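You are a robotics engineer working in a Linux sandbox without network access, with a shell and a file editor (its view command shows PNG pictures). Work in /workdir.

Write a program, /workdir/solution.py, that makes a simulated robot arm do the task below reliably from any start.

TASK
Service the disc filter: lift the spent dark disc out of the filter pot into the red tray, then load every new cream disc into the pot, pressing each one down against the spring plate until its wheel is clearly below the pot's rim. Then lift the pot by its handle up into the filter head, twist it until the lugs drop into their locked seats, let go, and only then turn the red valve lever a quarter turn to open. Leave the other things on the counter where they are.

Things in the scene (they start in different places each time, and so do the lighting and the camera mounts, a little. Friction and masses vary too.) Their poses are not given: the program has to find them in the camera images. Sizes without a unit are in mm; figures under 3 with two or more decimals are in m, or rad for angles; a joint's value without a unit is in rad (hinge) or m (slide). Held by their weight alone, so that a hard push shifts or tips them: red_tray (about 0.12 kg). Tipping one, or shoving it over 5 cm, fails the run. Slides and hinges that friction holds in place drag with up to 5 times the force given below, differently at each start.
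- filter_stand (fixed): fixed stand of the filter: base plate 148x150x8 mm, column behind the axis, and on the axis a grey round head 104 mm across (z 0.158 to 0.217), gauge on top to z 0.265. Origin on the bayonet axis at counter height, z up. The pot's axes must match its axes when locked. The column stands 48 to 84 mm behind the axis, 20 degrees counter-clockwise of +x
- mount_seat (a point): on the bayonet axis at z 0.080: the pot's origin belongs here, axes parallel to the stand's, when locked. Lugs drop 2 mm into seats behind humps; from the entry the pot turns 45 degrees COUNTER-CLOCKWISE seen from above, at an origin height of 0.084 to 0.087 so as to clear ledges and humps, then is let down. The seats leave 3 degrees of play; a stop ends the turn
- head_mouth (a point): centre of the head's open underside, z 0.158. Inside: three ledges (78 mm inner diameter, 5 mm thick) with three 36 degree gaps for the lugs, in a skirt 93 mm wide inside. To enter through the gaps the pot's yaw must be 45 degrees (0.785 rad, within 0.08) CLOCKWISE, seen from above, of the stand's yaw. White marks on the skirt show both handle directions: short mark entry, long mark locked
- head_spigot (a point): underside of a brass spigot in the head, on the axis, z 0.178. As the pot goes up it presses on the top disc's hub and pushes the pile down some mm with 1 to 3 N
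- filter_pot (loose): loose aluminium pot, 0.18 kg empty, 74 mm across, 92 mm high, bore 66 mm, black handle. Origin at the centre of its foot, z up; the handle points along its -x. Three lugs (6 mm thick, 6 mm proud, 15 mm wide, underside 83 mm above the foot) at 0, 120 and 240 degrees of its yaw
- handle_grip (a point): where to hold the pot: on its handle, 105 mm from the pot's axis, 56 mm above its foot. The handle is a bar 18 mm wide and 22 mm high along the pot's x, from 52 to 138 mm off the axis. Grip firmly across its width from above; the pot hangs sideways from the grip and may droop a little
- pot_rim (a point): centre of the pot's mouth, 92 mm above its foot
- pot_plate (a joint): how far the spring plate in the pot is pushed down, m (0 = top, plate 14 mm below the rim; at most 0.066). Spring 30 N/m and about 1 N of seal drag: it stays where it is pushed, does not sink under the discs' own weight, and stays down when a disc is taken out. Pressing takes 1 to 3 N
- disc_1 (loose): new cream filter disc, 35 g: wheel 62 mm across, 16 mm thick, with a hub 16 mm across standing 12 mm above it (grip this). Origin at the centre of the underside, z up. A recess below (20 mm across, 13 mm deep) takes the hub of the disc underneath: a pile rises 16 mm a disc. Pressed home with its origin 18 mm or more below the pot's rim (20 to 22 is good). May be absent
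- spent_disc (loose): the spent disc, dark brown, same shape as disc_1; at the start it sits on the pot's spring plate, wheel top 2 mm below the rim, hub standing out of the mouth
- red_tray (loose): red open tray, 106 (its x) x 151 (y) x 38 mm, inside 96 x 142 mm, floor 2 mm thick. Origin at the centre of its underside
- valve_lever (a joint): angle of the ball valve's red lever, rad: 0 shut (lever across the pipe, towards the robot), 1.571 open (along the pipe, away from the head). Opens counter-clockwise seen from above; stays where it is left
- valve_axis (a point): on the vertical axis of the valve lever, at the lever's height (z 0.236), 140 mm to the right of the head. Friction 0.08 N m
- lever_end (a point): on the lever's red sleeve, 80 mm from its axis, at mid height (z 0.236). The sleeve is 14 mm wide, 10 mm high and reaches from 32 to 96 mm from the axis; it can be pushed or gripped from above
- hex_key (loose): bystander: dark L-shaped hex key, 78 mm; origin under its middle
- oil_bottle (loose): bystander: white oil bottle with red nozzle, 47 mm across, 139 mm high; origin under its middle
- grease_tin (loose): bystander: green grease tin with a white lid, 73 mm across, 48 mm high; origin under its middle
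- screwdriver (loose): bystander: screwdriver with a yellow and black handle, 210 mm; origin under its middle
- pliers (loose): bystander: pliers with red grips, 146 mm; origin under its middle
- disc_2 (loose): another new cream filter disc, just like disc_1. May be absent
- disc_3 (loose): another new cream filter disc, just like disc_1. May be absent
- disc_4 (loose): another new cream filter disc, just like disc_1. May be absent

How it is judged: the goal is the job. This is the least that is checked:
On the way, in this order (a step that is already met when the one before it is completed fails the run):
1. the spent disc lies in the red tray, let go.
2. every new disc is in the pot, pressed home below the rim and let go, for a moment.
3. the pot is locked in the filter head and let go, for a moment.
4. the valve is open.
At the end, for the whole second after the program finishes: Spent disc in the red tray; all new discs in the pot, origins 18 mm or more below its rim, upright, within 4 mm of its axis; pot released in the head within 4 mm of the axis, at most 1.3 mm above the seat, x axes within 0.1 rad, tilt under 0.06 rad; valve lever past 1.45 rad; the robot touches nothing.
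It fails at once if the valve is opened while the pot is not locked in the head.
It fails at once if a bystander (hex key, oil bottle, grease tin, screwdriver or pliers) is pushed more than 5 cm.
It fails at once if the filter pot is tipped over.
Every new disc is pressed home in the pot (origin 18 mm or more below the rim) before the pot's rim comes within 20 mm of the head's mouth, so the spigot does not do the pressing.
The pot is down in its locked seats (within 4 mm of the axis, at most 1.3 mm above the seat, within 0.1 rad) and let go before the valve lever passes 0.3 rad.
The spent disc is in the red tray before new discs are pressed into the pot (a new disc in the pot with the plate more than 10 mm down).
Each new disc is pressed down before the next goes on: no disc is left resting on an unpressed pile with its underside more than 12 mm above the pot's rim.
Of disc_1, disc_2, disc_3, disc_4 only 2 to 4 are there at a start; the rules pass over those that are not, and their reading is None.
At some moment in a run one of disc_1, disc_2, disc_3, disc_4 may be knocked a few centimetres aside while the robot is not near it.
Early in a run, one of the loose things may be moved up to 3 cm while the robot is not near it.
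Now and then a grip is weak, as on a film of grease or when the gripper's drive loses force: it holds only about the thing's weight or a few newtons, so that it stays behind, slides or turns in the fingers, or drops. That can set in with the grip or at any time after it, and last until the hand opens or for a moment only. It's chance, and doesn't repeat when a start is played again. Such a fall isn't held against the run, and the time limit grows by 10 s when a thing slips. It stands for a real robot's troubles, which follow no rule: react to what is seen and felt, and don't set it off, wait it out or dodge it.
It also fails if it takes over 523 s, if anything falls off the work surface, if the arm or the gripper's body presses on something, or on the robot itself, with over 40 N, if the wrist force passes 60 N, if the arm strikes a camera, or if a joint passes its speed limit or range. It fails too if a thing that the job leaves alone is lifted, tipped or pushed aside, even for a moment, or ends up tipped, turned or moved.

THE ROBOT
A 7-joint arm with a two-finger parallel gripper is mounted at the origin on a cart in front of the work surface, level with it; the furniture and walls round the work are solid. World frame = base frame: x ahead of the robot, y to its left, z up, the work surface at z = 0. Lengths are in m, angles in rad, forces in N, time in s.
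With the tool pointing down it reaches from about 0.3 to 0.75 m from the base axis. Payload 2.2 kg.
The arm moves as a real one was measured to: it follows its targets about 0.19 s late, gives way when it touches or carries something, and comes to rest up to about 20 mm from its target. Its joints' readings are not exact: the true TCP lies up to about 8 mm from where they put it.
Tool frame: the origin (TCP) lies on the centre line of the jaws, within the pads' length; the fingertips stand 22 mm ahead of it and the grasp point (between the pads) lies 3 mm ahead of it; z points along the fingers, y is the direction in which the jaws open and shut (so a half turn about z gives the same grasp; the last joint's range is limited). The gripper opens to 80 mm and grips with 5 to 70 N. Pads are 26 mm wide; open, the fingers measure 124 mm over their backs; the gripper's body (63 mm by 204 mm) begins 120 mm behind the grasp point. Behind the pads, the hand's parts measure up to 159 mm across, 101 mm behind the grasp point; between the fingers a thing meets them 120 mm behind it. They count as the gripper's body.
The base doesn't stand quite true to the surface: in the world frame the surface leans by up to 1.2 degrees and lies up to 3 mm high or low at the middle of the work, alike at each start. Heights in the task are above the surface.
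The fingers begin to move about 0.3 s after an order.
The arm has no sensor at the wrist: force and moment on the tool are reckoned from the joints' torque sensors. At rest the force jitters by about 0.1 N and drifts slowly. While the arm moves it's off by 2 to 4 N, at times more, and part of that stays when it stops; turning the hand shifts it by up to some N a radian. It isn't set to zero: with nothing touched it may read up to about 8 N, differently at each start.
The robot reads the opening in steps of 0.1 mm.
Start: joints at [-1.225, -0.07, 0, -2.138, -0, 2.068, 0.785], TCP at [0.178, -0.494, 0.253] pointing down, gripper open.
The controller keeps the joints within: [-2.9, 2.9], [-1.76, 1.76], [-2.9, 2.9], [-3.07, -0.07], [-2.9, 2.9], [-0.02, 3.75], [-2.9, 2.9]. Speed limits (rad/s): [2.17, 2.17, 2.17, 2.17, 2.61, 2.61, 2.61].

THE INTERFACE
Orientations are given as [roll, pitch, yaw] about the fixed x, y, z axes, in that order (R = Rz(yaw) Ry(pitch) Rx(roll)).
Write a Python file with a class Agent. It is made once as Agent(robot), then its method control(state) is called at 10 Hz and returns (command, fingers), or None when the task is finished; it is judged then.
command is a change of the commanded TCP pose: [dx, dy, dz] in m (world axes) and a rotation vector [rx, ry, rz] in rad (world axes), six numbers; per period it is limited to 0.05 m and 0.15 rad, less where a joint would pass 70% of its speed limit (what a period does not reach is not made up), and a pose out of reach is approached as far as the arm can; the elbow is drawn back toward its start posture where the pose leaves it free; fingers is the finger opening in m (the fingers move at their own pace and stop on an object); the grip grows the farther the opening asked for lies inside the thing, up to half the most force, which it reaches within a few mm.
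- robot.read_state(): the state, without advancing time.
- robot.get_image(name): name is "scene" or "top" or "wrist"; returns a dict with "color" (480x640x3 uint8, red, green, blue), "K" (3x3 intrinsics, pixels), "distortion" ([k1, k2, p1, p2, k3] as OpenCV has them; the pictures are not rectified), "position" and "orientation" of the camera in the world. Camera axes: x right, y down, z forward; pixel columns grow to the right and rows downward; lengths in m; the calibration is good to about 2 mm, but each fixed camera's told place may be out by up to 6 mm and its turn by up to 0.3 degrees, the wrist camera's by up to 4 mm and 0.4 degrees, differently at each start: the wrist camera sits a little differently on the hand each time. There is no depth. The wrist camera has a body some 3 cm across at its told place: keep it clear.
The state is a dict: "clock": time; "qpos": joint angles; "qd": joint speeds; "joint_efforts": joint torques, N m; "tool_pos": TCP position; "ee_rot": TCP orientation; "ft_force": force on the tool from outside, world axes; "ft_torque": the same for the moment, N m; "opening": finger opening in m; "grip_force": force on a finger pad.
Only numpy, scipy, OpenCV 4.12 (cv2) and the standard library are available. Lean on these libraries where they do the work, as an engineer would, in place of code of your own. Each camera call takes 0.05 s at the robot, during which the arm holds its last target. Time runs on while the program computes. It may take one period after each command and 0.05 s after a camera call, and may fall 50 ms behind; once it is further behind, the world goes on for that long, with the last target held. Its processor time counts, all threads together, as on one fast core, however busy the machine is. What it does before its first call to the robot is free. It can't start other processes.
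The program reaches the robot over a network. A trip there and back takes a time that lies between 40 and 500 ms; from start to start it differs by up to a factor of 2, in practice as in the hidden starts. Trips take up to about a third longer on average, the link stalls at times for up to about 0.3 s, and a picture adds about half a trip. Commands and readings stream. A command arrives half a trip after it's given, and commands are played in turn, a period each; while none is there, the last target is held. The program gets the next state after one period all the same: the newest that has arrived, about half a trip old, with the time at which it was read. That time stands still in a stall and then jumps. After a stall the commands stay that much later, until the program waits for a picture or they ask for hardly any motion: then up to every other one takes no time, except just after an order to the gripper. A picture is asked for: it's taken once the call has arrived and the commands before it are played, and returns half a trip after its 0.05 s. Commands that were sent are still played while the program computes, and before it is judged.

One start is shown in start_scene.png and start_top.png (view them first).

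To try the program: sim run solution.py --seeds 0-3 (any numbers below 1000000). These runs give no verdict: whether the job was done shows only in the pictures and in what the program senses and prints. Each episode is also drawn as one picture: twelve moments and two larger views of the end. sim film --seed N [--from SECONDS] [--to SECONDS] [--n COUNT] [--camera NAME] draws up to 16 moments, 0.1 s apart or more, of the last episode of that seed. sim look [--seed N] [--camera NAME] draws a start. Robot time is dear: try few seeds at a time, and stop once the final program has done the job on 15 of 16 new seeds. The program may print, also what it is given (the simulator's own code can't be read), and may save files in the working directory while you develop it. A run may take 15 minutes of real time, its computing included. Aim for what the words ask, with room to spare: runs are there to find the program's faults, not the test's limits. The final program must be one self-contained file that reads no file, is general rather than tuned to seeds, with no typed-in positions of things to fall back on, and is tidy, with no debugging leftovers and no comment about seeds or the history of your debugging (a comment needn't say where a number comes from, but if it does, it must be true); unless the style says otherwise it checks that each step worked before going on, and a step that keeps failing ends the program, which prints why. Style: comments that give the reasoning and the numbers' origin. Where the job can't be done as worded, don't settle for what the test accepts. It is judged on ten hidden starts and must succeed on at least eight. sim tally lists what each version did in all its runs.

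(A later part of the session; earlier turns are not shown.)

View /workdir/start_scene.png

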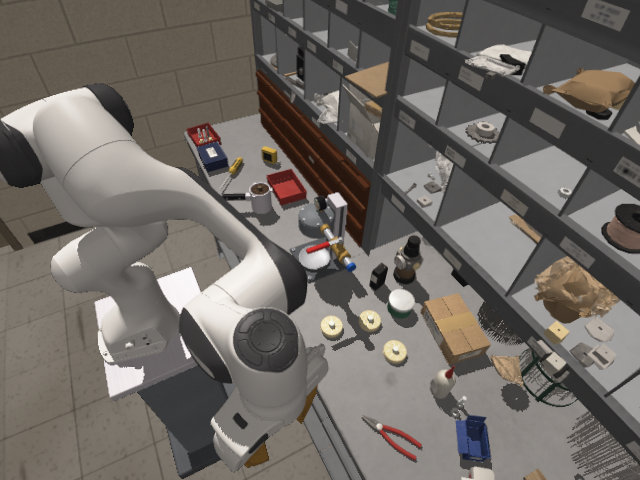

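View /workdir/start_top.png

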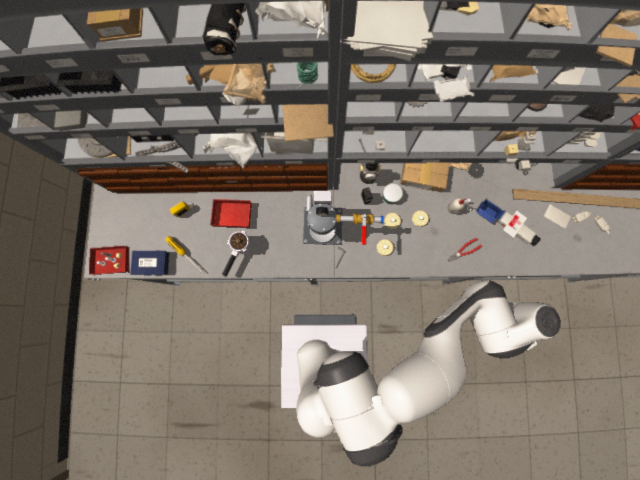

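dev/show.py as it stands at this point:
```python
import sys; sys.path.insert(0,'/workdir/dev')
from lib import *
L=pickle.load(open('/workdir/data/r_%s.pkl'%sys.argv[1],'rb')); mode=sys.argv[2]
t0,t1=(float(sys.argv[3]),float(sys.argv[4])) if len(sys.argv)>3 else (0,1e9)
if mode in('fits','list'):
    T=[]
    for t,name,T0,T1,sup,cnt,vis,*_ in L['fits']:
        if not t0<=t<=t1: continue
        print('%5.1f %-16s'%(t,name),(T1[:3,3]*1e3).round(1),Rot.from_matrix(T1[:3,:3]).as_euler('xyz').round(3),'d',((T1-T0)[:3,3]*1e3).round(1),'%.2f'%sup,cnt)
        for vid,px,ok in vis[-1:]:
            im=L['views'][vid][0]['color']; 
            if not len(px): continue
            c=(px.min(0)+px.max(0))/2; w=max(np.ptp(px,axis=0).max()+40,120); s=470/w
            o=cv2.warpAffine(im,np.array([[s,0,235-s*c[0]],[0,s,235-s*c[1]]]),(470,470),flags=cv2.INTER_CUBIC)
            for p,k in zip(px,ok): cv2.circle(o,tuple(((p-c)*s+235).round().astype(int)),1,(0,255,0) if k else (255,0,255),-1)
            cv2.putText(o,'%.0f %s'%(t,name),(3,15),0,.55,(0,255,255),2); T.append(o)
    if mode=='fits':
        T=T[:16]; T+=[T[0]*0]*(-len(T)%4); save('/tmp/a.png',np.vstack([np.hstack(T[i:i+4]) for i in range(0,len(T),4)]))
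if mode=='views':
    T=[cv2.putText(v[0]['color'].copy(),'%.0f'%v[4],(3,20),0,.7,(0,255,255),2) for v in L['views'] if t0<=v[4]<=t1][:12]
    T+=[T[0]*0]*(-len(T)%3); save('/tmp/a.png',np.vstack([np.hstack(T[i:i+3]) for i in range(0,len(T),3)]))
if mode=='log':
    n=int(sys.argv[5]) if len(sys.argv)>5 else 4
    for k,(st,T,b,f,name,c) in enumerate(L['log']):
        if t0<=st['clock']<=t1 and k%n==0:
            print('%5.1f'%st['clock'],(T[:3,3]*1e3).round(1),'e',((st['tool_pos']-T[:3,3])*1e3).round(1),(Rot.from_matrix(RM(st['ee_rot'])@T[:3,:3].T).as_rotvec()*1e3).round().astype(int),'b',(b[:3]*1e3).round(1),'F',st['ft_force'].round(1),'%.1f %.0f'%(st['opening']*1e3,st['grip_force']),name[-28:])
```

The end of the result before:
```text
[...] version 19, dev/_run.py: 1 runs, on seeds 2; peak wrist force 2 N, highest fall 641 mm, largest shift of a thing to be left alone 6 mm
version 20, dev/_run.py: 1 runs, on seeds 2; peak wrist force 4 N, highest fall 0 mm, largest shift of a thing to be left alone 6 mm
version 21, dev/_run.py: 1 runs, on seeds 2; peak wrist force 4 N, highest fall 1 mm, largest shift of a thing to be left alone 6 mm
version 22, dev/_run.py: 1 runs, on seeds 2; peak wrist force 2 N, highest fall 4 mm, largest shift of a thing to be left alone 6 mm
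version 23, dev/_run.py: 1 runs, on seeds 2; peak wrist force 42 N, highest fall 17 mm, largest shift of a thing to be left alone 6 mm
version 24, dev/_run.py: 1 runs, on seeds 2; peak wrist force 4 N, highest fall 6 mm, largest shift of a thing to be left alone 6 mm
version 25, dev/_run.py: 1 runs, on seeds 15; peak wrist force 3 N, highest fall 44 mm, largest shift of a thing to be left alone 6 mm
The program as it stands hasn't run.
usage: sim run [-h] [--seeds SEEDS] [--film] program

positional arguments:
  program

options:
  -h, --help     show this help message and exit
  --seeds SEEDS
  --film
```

```bash
cd /workdir && cat > dev/idle.py <<'EOF'
class Agent:
    def __init__(self, robot): pass
    def control(self, s): return None if s["clock"] > 3 else ([0]*6, 0.08)
EOF
sim run dev/idle.py --seeds 9; time sim run solution.py --seeds 100-103; sim tally | tail -4
```

```text
seed 9: ran (4.83 s)
  peaks (forces smoothed over 0.04 s; joint_speed as a share of its limit): {'wrist_N': 0.05, 'joint_speed': 0.0}
seed 9 drawn, picture: /workdir/pics/film_46_9.png
1 run
seed 100: ran (288.64 s, 4.32 s of it while the program computed)
  peaks (forces smoothed over 0.04 s; joint_speed as a share of its limit): {'wrist_N': 4.85, 'joint_speed': 0.43}
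  printed:
    [  7.5 s] finding the parts: done
    [ 32.0 s] taking out the spent disc: done
    [ 61.7 s] loading disc 1 of 4: done
    [ 70.2 s] the top disc is 20.7 mm below the rim and 0.6 mm off the axis
    [ 70.2 s] pressing disc 1 of 4: done
    [ 99.8 s] loading disc 2 of 4: done
    [108.2 s] the top disc is 21.1 mm below the rim and 0.9 mm off the axis
    [108.2 s] pressing disc 2 of 4: done
    [141.8 s] loading disc 3 of 4: done
    [150.2 s] the top disc is 21.1 mm below the rim and 0.8 mm off the axis
    [150.2 s] pressing disc 3 of 4: done
    [184.1 s] loading disc 4 of 4: done
    [192.7 s] the top disc is 21.0 mm below the rim and 1.2 mm off the axis
    [192.7 s] pressing disc 4 of 4: done
    [212.2 s] locking the pot: the pot has turned in the fingers
    [263.3 s] the pot hangs +0.023 rad and -0.9 mm from its seat
    [263.3 s] locking the pot: done
    [286.4 s] the lever stands at 1.55 rad
    [286.4 s] opening the valve: done
    [286.4 s] the filter is serviced
seed 101: ran (196.09 s, 3.05 s of it while the program computed)
  peaks (forces smoothed over 0.04 s; joint_speed as a share of its limit): {'wrist_N': 4.25, 'joint_speed': 0.43}
  printed:
    [  8.8 s] finding the parts: done
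    [ 34.5 s] taking out the spent disc: done
    [ 66.7 s] loading disc 1 of 2: done
    [ 75.4 s] the top disc is 22.1 mm below the rim and 1.1 mm off the axis
    [ 75.4 s] pressing disc 1 of 2: done
    [112.2 s] loading disc 2 of 2: done
    [120.7 s] the top disc is 21.0 mm below the rim and 0.7 mm off the axis
    [120.7 s] pressing disc 2 of 2: done
    [170.0 s] the pot hangs +0.018 rad and -1.4 mm from its seat
    [170.0 s] locking the pot: done
    [193.7 s] the lever stands at 1.56 rad
    [193.7 s] opening the valve: done
    [193.7 s] the filter is serviced
seed 102: ran (247.77 s, 3.46 s of it while the program computed)
  peaks (forces smoothed over 0.04 s; joint_speed as a share of its limit): {'wrist_N': 4.42, 'joint_speed': 0.43}
  printed:
    [  8.2 s] finding the parts: done
    [ 34.1 s] taking out the spent disc: done
    [ 67.3 s] loading disc 1 of 3: done
    [ 76.3 s] the top disc is 22.4 mm below the rim and 0.4 mm off the axis
    [ 76.3 s] pressing disc 1 of 3: done
    [ 91.7 s] the grip holds only 12 N
    [113.7 s] loading disc 2 of 3: done
    [122.1 s] the top disc is 21.2 mm below the rim and 0.6 mm off the axis
    [122.1 s] pressing disc 2 of 3: done
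    [160.5 s] loading disc 3 of 3: done
    [169.1 s] the top disc is 20.9 mm below the rim and 1.0 mm off the axis
    [169.1 s] pressing disc 3 of 3: done
    [183.2 s] the grip holds only 14 N
    [221.6 s] the pot hangs +0.020 rad and -1.7 mm from its seat
    [221.6 s] locking the pot: done
    [245.4 s] the lever stands at 1.57 rad
    [245.4 s] opening the valve: done
    [245.4 s] the filter is serviced
seed 103: ran (235.4 s, 3.46 s of it while the program computed)
  peaks (forces smoothed over 0.04 s; joint_speed as a share of its limit): {'wrist_N': 4.81, 'joint_speed': 0.42}
  printed:
    [  7.6 s] finding the parts: done
    [ 33.7 s] taking out the spent disc: done
    [ 63.0 s] loading disc 1 of 3: done
    [ 72.3 s] the top disc is 22.2 mm below the rim and 0.3 mm off the axis
    [ 72.3 s] pressing disc 1 of 3: done
    [106.6 s] loading disc 2 of 3: done
    [115.1 s] the top disc is 20.9 mm below the rim and 0.5 mm off the axis
    [115.1 s] pressing disc 2 of 3: done
    [152.2 s] loading disc 3 of 3: done
    [160.5 s] the top disc is 20.9 mm below the rim and 0.8 mm off the axis
    [160.5 s] pressing disc 3 of 3: done
    [208.6 s] the pot hangs +0.018 rad and -0.9 mm from its seat
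    [208.6 s] locking the pot: done
    [233.1 s] the lever stands at 1.56 rad
    [233.1 s] opening the valve: done
    [233.1 s] the filter is serviced
seed 100 drawn, picture: /workdir/pics/film_50_100.png
seed 101 drawn, picture: /workdir/pics/film_50_101.png
seed 102 drawn, picture: /workdir/pics/film_50_102.png
seed 103 drawn, picture: /workdir/pics/film_50_103.png
4 run
version 24, dev/_run.py: 1 runs, on seeds 2; peak wrist force 4 N, highest fall 6 mm, largest shift of a thing to be left alone 6 mm
version 25, dev/_run.py: 1 runs, on seeds 15; peak wrist force 3 N, highest fall 44 mm, largest shift of a thing to be left alone 6 mm
version 26, dev/idle.py: 1 runs, on seeds 9; peak wrist force 0 N, highest fall 0 mm, largest shift of a thing to be left alone 6 mm
version 27, solution.py as it stands: 4 runs, on seeds 100-103; peak wrist force 5 N, highest fall 1 mm, largest shift of a thing to be left alone 6 mm

real	5m40.108s
user	0m0.028s
sys	0m0.000s
```

View /workdir/pics/film_50_100.png

View /workdir/pics/film_50_101.png

View /workdir/pics/film_50_102.png

View /workdir/pics/film_50_103.png

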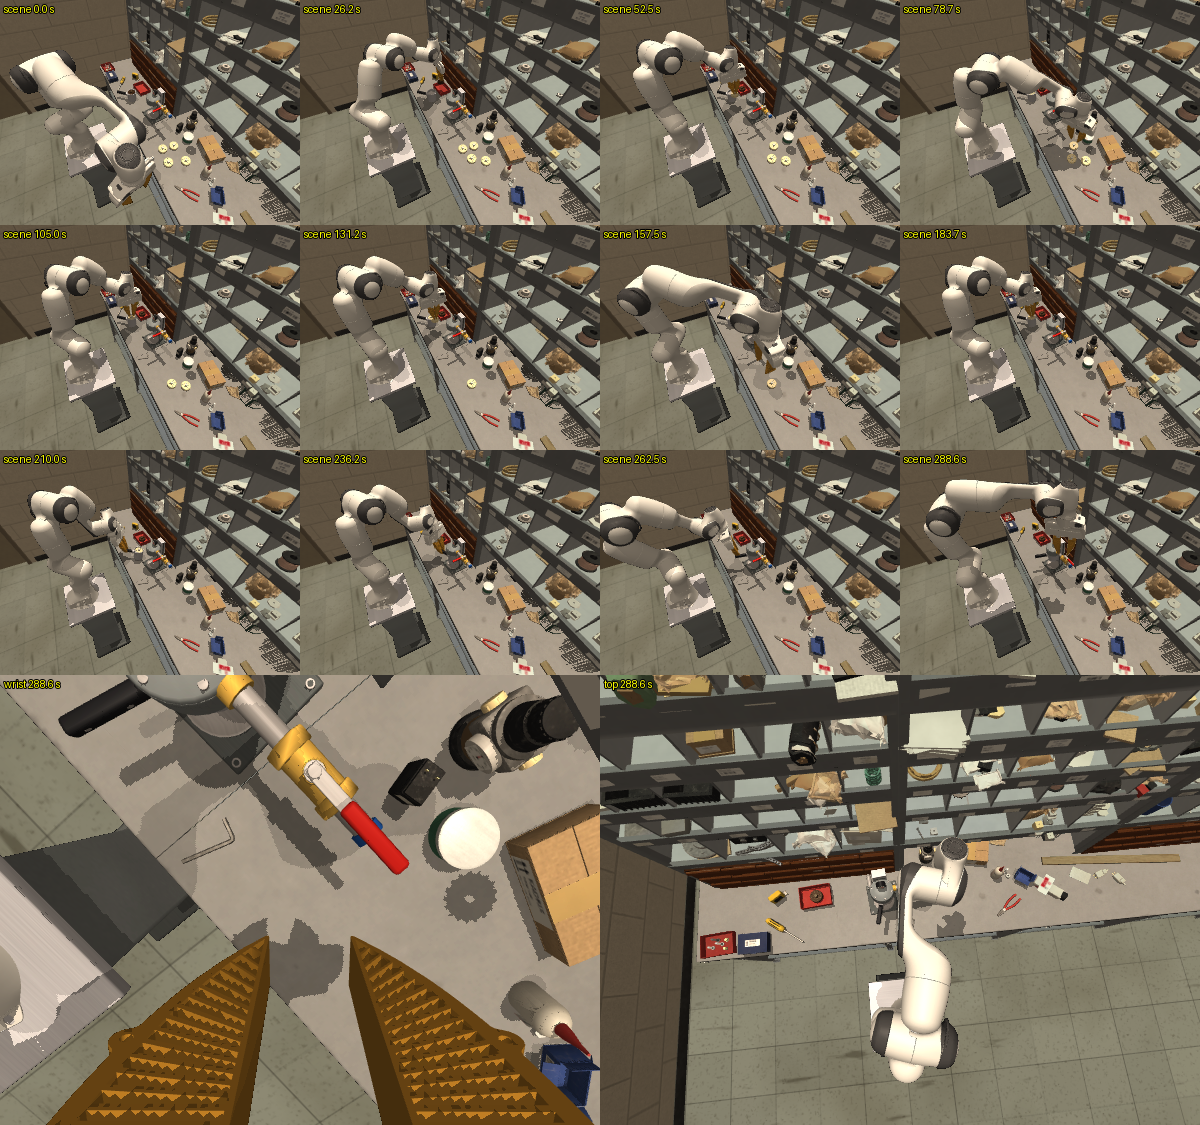

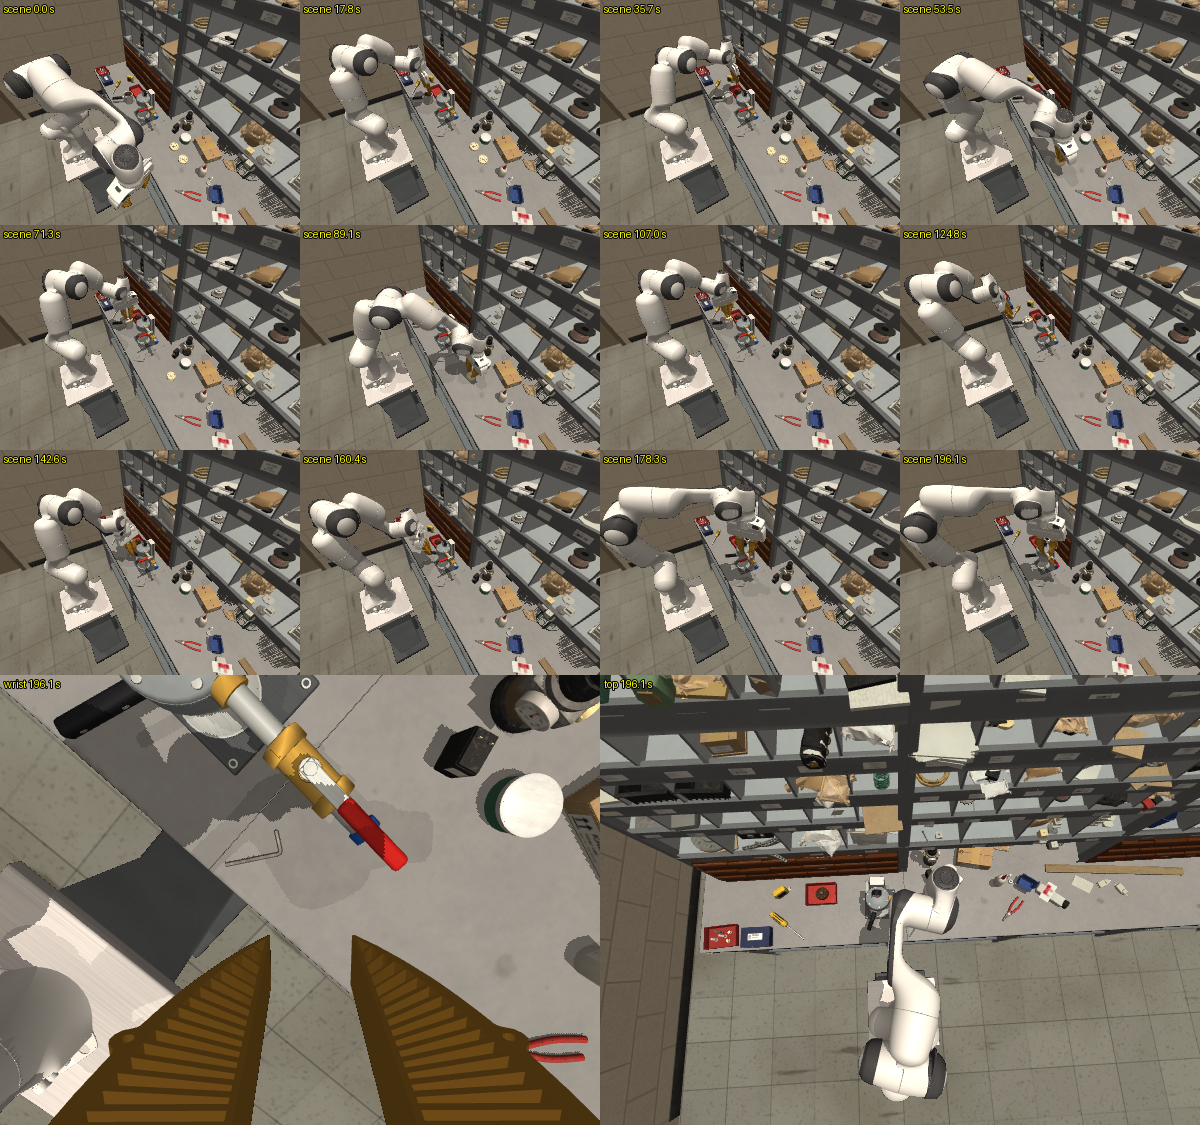

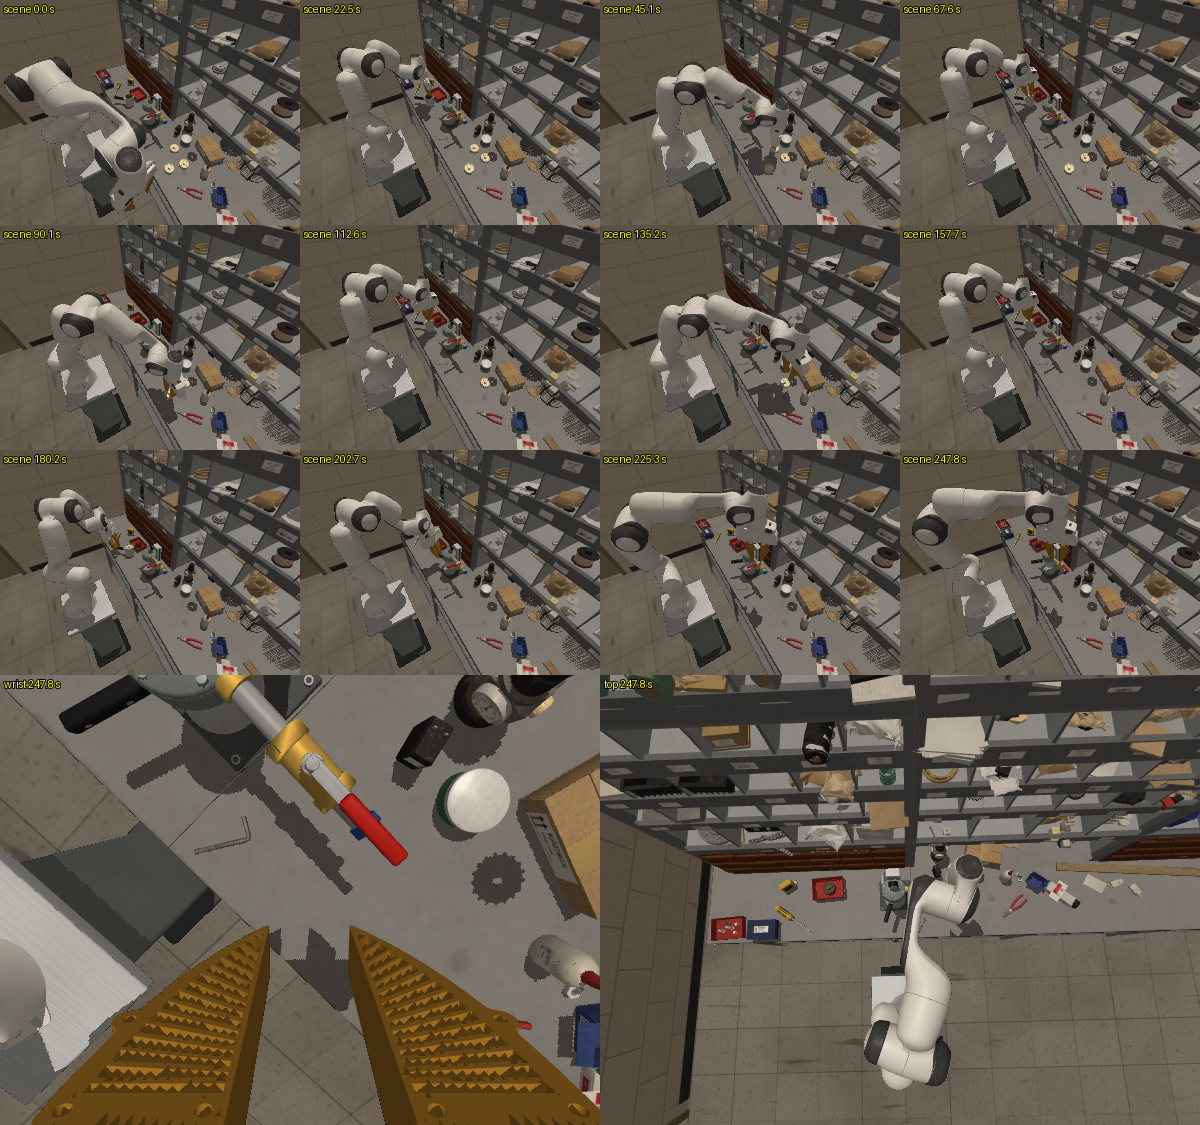

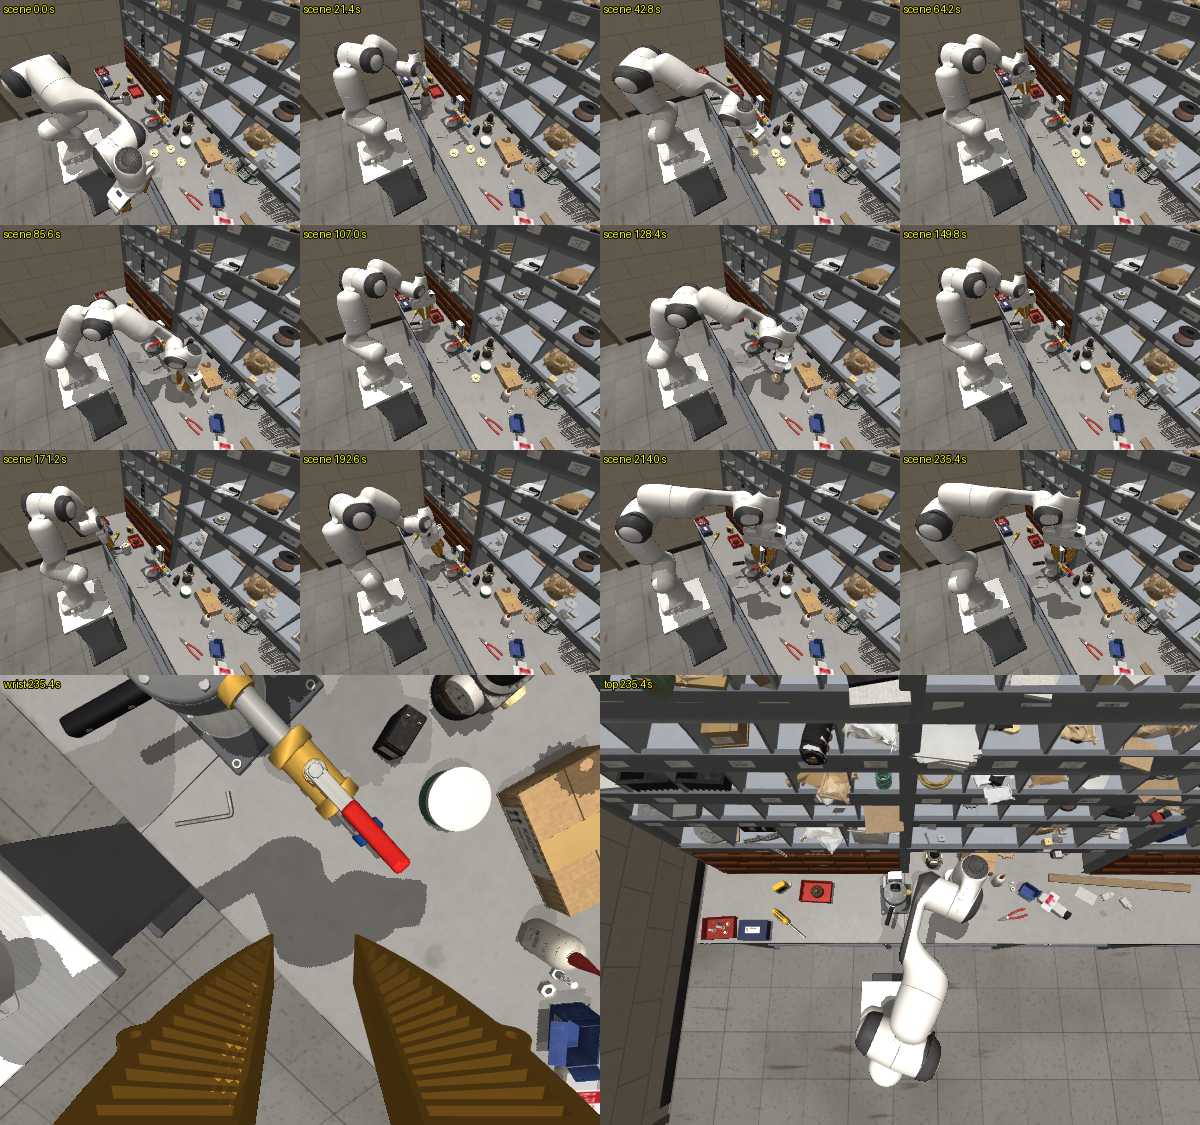

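```bash
cd /workdir && sim run solution.py --seeds 104-107; sim tally | tail -1
```

```text
seed 104: ran (232.05 s, 3.58 s of it while the program computed)
  peaks (forces smoothed over 0.04 s; joint_speed as a share of its limit): {'wrist_N': 4.43, 'joint_speed': 0.42}
  printed:
    [  7.8 s] finding the parts: done
    [ 31.9 s] taking out the spent disc: done
    [ 62.1 s] loading disc 1 of 3: done
    [ 70.4 s] the top disc is 20.8 mm below the rim and 0.7 mm off the axis
    [ 70.4 s] pressing disc 1 of 3: done
    [103.0 s] loading disc 2 of 3: done
    [111.2 s] the top disc is 21.1 mm below the rim and 0.7 mm off the axis
    [111.2 s] pressing disc 2 of 3: done
    [148.9 s] loading disc 3 of 3: done
    [157.3 s] the top disc is 21.0 mm below the rim and 0.8 mm off the axis
    [157.3 s] pressing disc 3 of 3: done
    [207.2 s] the pot hangs +0.017 rad and -1.4 mm from its seat
    [207.2 s] locking the pot: done
    [229.8 s] the lever stands at 1.56 rad
    [229.8 s] opening the valve: done
    [229.8 s] the filter is serviced
seed 105: ran (231.82 s, 3.44 s of it while the program computed)
  peaks (forces smoothed over 0.04 s; joint_speed as a share of its limit): {'wrist_N': 4.97, 'joint_speed': 0.42}
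  printed:
    [  7.4 s] finding the parts: done
    [ 32.7 s] taking out the spent disc: done
    [ 63.9 s] loading disc 1 of 3: done
    [ 72.5 s] the top disc is 20.7 mm below the rim and 0.6 mm off the axis
    [ 72.5 s] pressing disc 1 of 3: done
    [102.8 s] loading disc 2 of 3: done
    [111.0 s] the top disc is 21.3 mm below the rim and 0.6 mm off the axis
    [111.0 s] pressing disc 2 of 3: done
    [149.0 s] loading disc 3 of 3: done
    [157.9 s] the top disc is 20.3 mm below the rim and 1.0 mm off the axis
    [157.9 s] pressing disc 3 of 3: done
    [206.6 s] the pot hangs +0.020 rad and -1.2 mm from its seat
    [206.6 s] locking the pot: done
    [229.6 s] the lever stands at 1.56 rad
    [229.6 s] opening the valve: done
    [229.6 s] the filter is serviced
seed 106: ran (192.93 s, 2.58 s of it while the program computed)
  peaks (forces smoothed over 0.04 s; joint_speed as a share of its limit): {'wrist_N': 3.94, 'joint_speed': 0.58}
  printed:
    [  7.9 s] finding the parts: done
    [ 33.2 s] taking out the spent disc: done
    [ 66.4 s] loading disc 1 of 2: done
    [ 75.5 s] the top disc is 22.1 mm below the rim and 0.9 mm off the axis
    [ 75.5 s] pressing disc 1 of 2: done
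    [107.2 s] loading disc 2 of 2: done
    [115.3 s] the top disc is 20.9 mm below the rim and 1.4 mm off the axis
    [115.3 s] pressing disc 2 of 2: done
    [166.8 s] the pot hangs +0.024 rad and -0.5 mm from its seat
    [166.8 s] locking the pot: done
    [190.7 s] the lever stands at 1.55 rad
    [190.7 s] opening the valve: done
    [190.7 s] the filter is serviced
seed 107: ran (230.01 s, 3.04 s of it while the program computed)
  peaks (forces smoothed over 0.04 s; joint_speed as a share of its limit): {'wrist_N': 4.7, 'joint_speed': 0.42}
  printed:
    [  6.1 s] finding the parts: done
    [ 30.7 s] taking out the spent disc: done
    [ 65.8 s] loading disc 1 of 3: done
    [ 74.6 s] the top disc is 21.3 mm below the rim and 0.2 mm off the axis
    [ 74.6 s] pressing disc 1 of 3: done
    [107.2 s] loading disc 2 of 3: done
    [115.5 s] the top disc is 21.2 mm below the rim and 1.0 mm off the axis
    [115.5 s] pressing disc 2 of 3: done
    [147.2 s] loading disc 3 of 3: done
    [156.3 s] the top disc is 20.9 mm below the rim and 0.8 mm off the axis
    [156.3 s] pressing disc 3 of 3: done
    [204.4 s] the pot hangs +0.023 rad and -1.4 mm from its seat
    [204.4 s] locking the pot: done
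    [227.7 s] the lever stands at 1.56 rad
    [227.7 s] opening the valve: done
    [227.7 s] the filter is serviced
seed 104 drawn, picture: /workdir/pics/film_54_104.png
seed 105 drawn, picture: /workdir/pics/film_54_105.png
seed 106 drawn, picture: /workdir/pics/film_54_106.png
seed 107 drawn, picture: /workdir/pics/film_54_107.png
4 run
version 27, solution.py as it stands: 8 runs, on seeds 100-107; peak wrist force 5 N, highest fall 1 mm, largest shift of a thing to be left alone 6 mm
```

```bash
cd /workdir && cat > dev/ends.py <<'EOF'
import sys,cv2,numpy as np,glob
rows=[]
for s in sys.argv[1:]:
    im=cv2.imread(sorted(glob.glob(f'/workdir/pics/film_*_{s}.png'))[-1])
    first=cv2.resize(im[60:225,80:260],(491,450),interpolation=cv2.INTER_CUBIC)
    top=cv2.resize(im[820:970,740:1080],(1020,450),interpolation=cv2.INTER_CUBIC)
    r=np.hstack([first,im[675:1125,:600],top]); cv2.putText(r,s,(5,30),0,1,(0,255,255),2)
    rows.append(r)
cv2.imwrite('/tmp/a.png',cv2.resize(np.vstack(rows),None,fx=.75,fy=.75,interpolation=cv2.INTER_AREA))
EOF
python3 dev/ends.py 104 105 106 107
```

View /tmp/a.png

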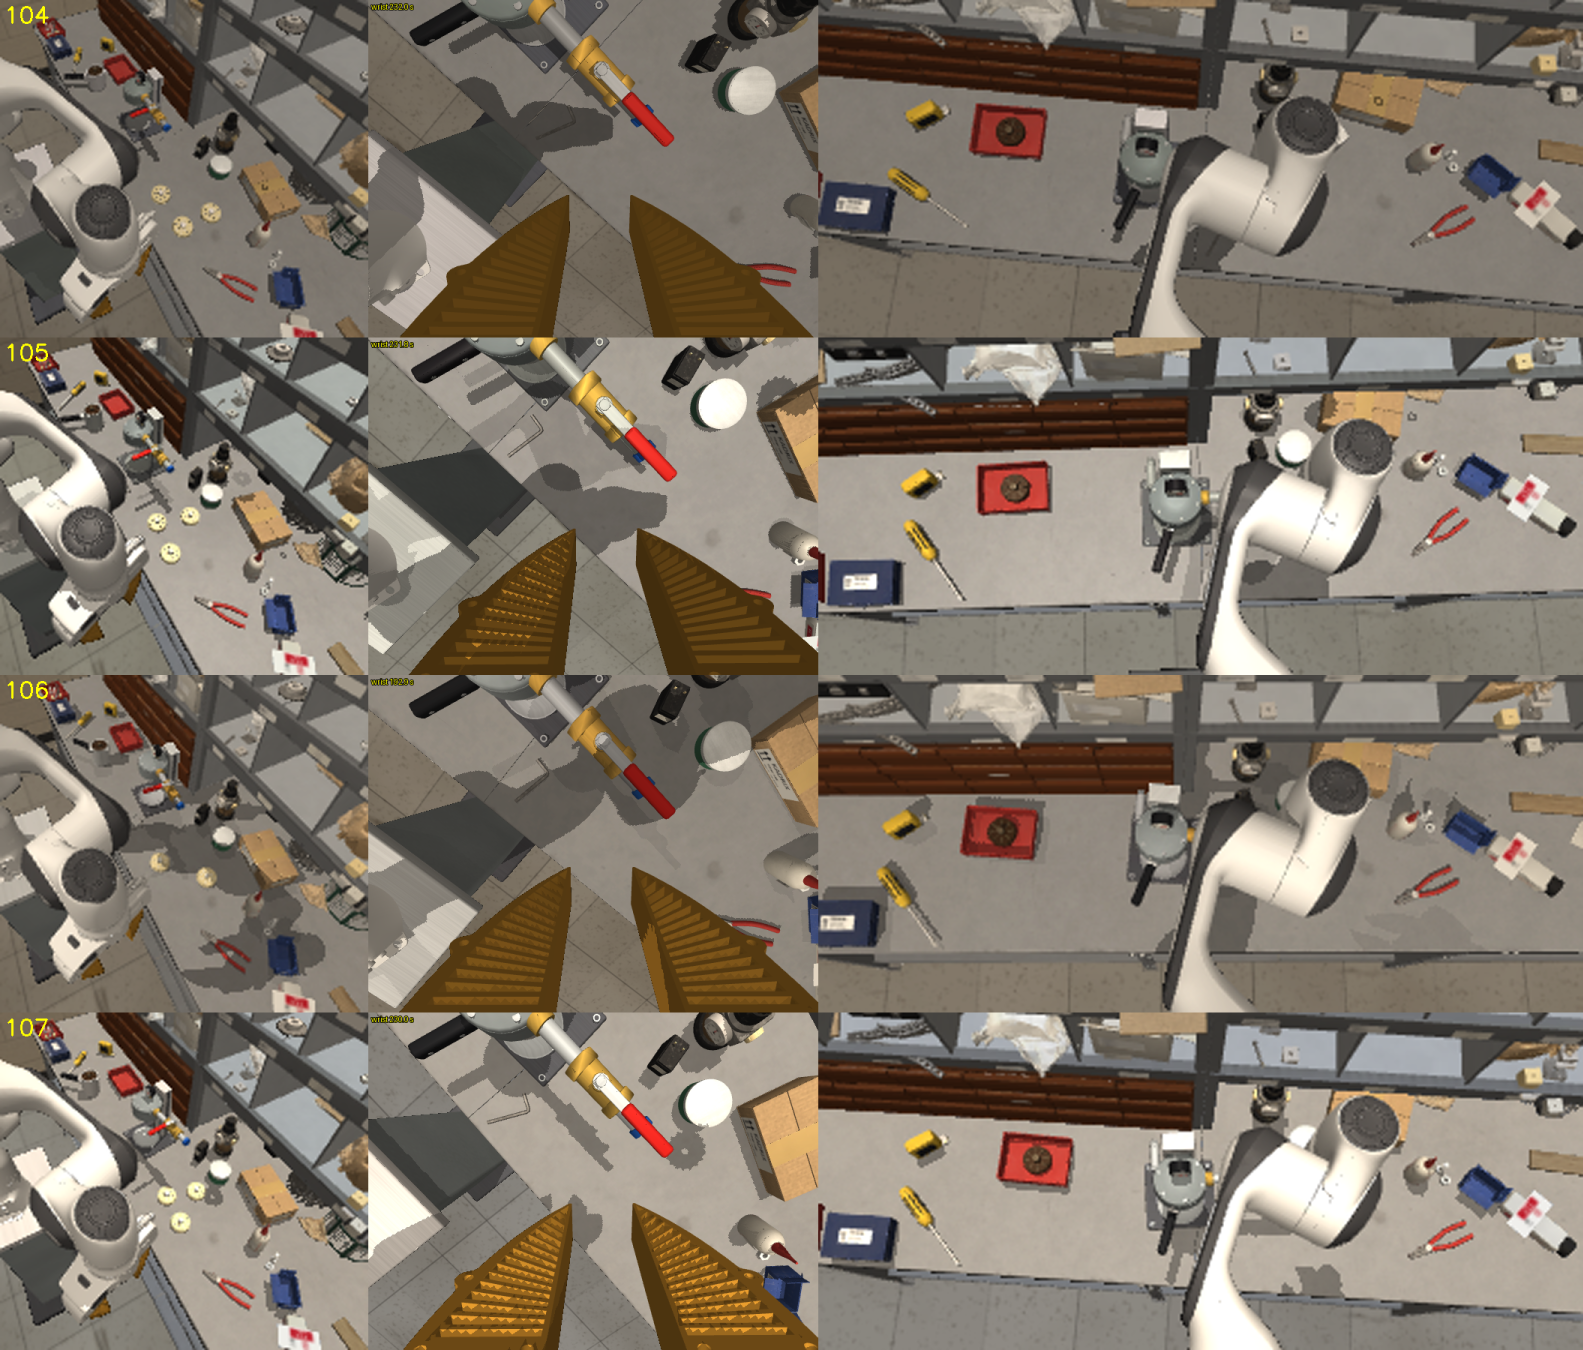

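```bash
cd /workdir && sim run solution.py --seeds 108-111; sim tally | tail -1; python3 dev/ends.py 108 109 110 111
```

View /tmp/a.png

```text
seed 108: ran (289.67 s, 3.83 s of it while the program computed)
  peaks (forces smoothed over 0.04 s; joint_speed as a share of its limit): {'wrist_N': 5.05, 'joint_speed': 0.43}
  printed:
    [  7.5 s] finding the parts: done
    [ 33.7 s] taking out the spent disc: done
    [ 69.4 s] loading disc 1 of 4: done
    [ 78.3 s] the top disc is 21.5 mm below the rim and 0.1 mm off the axis
    [ 78.3 s] pressing disc 1 of 4: done
    [112.8 s] loading disc 2 of 4: done
    [122.2 s] the top disc is 20.5 mm below the rim and 0.3 mm off the axis
    [122.2 s] pressing disc 2 of 4: done
    [156.0 s] loading disc 3 of 4: done
    [164.7 s] the top disc is 21.7 mm below the rim and 0.1 mm off the axis
    [164.7 s] pressing disc 3 of 4: done
    [183.3 s] the grip holds only 12 N
    [204.8 s] loading disc 4 of 4: done
    [213.6 s] the top disc is 20.6 mm below the rim and 0.3 mm off the axis
    [213.6 s] pressing disc 4 of 4: done
    [263.1 s] the pot hangs +0.017 rad and -1.1 mm from its seat
    [263.1 s] locking the pot: done
    [287.3 s] the lever stands at 1.56 rad
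    [287.3 s] opening the valve: done
    [287.3 s] the filter is serviced
seed 109: ran (207.07 s, 3.47 s of it while the program computed)
  peaks (forces smoothed over 0.04 s; joint_speed as a share of its limit): {'wrist_N': 8.03, 'joint_speed': 0.42}
  printed:
    [  5.6 s] finding the parts: done
    [ 29.5 s] taking out the spent disc: done
    [ 45.0 s] the grip holds only 1 N
    [ 65.8 s] loading disc 1 of 2: done
    [ 74.8 s] the top disc is 21.5 mm below the rim and 0.6 mm off the axis
    [ 74.8 s] pressing disc 1 of 2: done
    [110.3 s] loading disc 2 of 2: done
    [118.4 s] the top disc is 20.8 mm below the rim and 0.4 mm off the axis
    [118.4 s] pressing disc 2 of 2: done
    [134.2 s] locking the pot: the grip has gone slack
    [180.9 s] the pot hangs +0.022 rad and -1.6 mm from its seat
    [180.9 s] locking the pot: done
    [204.8 s] the lever stands at 1.56 rad
    [204.8 s] opening the valve: done
    [204.8 s] the filter is serviced
seed 110: ran (184.82 s, 3.03 s of it while the program computed)
  peaks (forces smoothed over 0.04 s; joint_speed as a share of its limit): {'wrist_N': 3.95, 'joint_speed': 0.42}
  printed:
    [  7.8 s] finding the parts: done
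    [ 32.7 s] taking out the spent disc: done
    [ 61.7 s] loading disc 1 of 2: done
    [ 70.3 s] the top disc is 21.5 mm below the rim and 0.7 mm off the axis
    [ 70.3 s] pressing disc 1 of 2: done
    [103.3 s] loading disc 2 of 2: done
    [111.6 s] the top disc is 21.3 mm below the rim and 1.2 mm off the axis
    [111.6 s] pressing disc 2 of 2: done
    [158.3 s] the pot hangs +0.018 rad and -1.7 mm from its seat
    [158.3 s] locking the pot: done
    [182.6 s] the lever stands at 1.56 rad
    [182.6 s] opening the valve: done
    [182.6 s] the filter is serviced
seed 111: ran (207.57 s, 2.92 s of it while the program computed)
  peaks (forces smoothed over 0.04 s; joint_speed as a share of its limit): {'wrist_N': 4.01, 'joint_speed': 0.41}
  printed:
    [  6.8 s] finding the parts: done
    [ 21.6 s] the grip holds only 5 N
    [ 36.5 s] taking out the spent disc: done
    [ 70.9 s] loading disc 1 of 2: done
    [ 79.9 s] the top disc is 22.4 mm below the rim and 0.9 mm off the axis
    [ 79.9 s] pressing disc 1 of 2: done
    [119.7 s] loading disc 2 of 2: done
    [128.2 s] the top disc is 21.3 mm below the rim and 1.1 mm off the axis
    [128.2 s] pressing disc 2 of 2: done
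    [179.6 s] the pot hangs +0.023 rad and -1.1 mm from its seat
    [179.6 s] locking the pot: done
    [205.1 s] the lever stands at 1.56 rad
    [205.1 s] opening the valve: done
    [205.1 s] the filter is serviced
seed 108 drawn, picture: /workdir/pics/film_58_108.png
seed 109 drawn, picture: /workdir/pics/film_58_109.png
seed 110 drawn, picture: /workdir/pics/film_58_110.png
seed 111 drawn, picture: /workdir/pics/film_58_111.png
4 run
version 27, solution.py as it stands: 12 runs, on seeds 100-111; peak wrist force 8 N, highest fall 11 mm, largest shift of a thing to be left alone 6 mm
```

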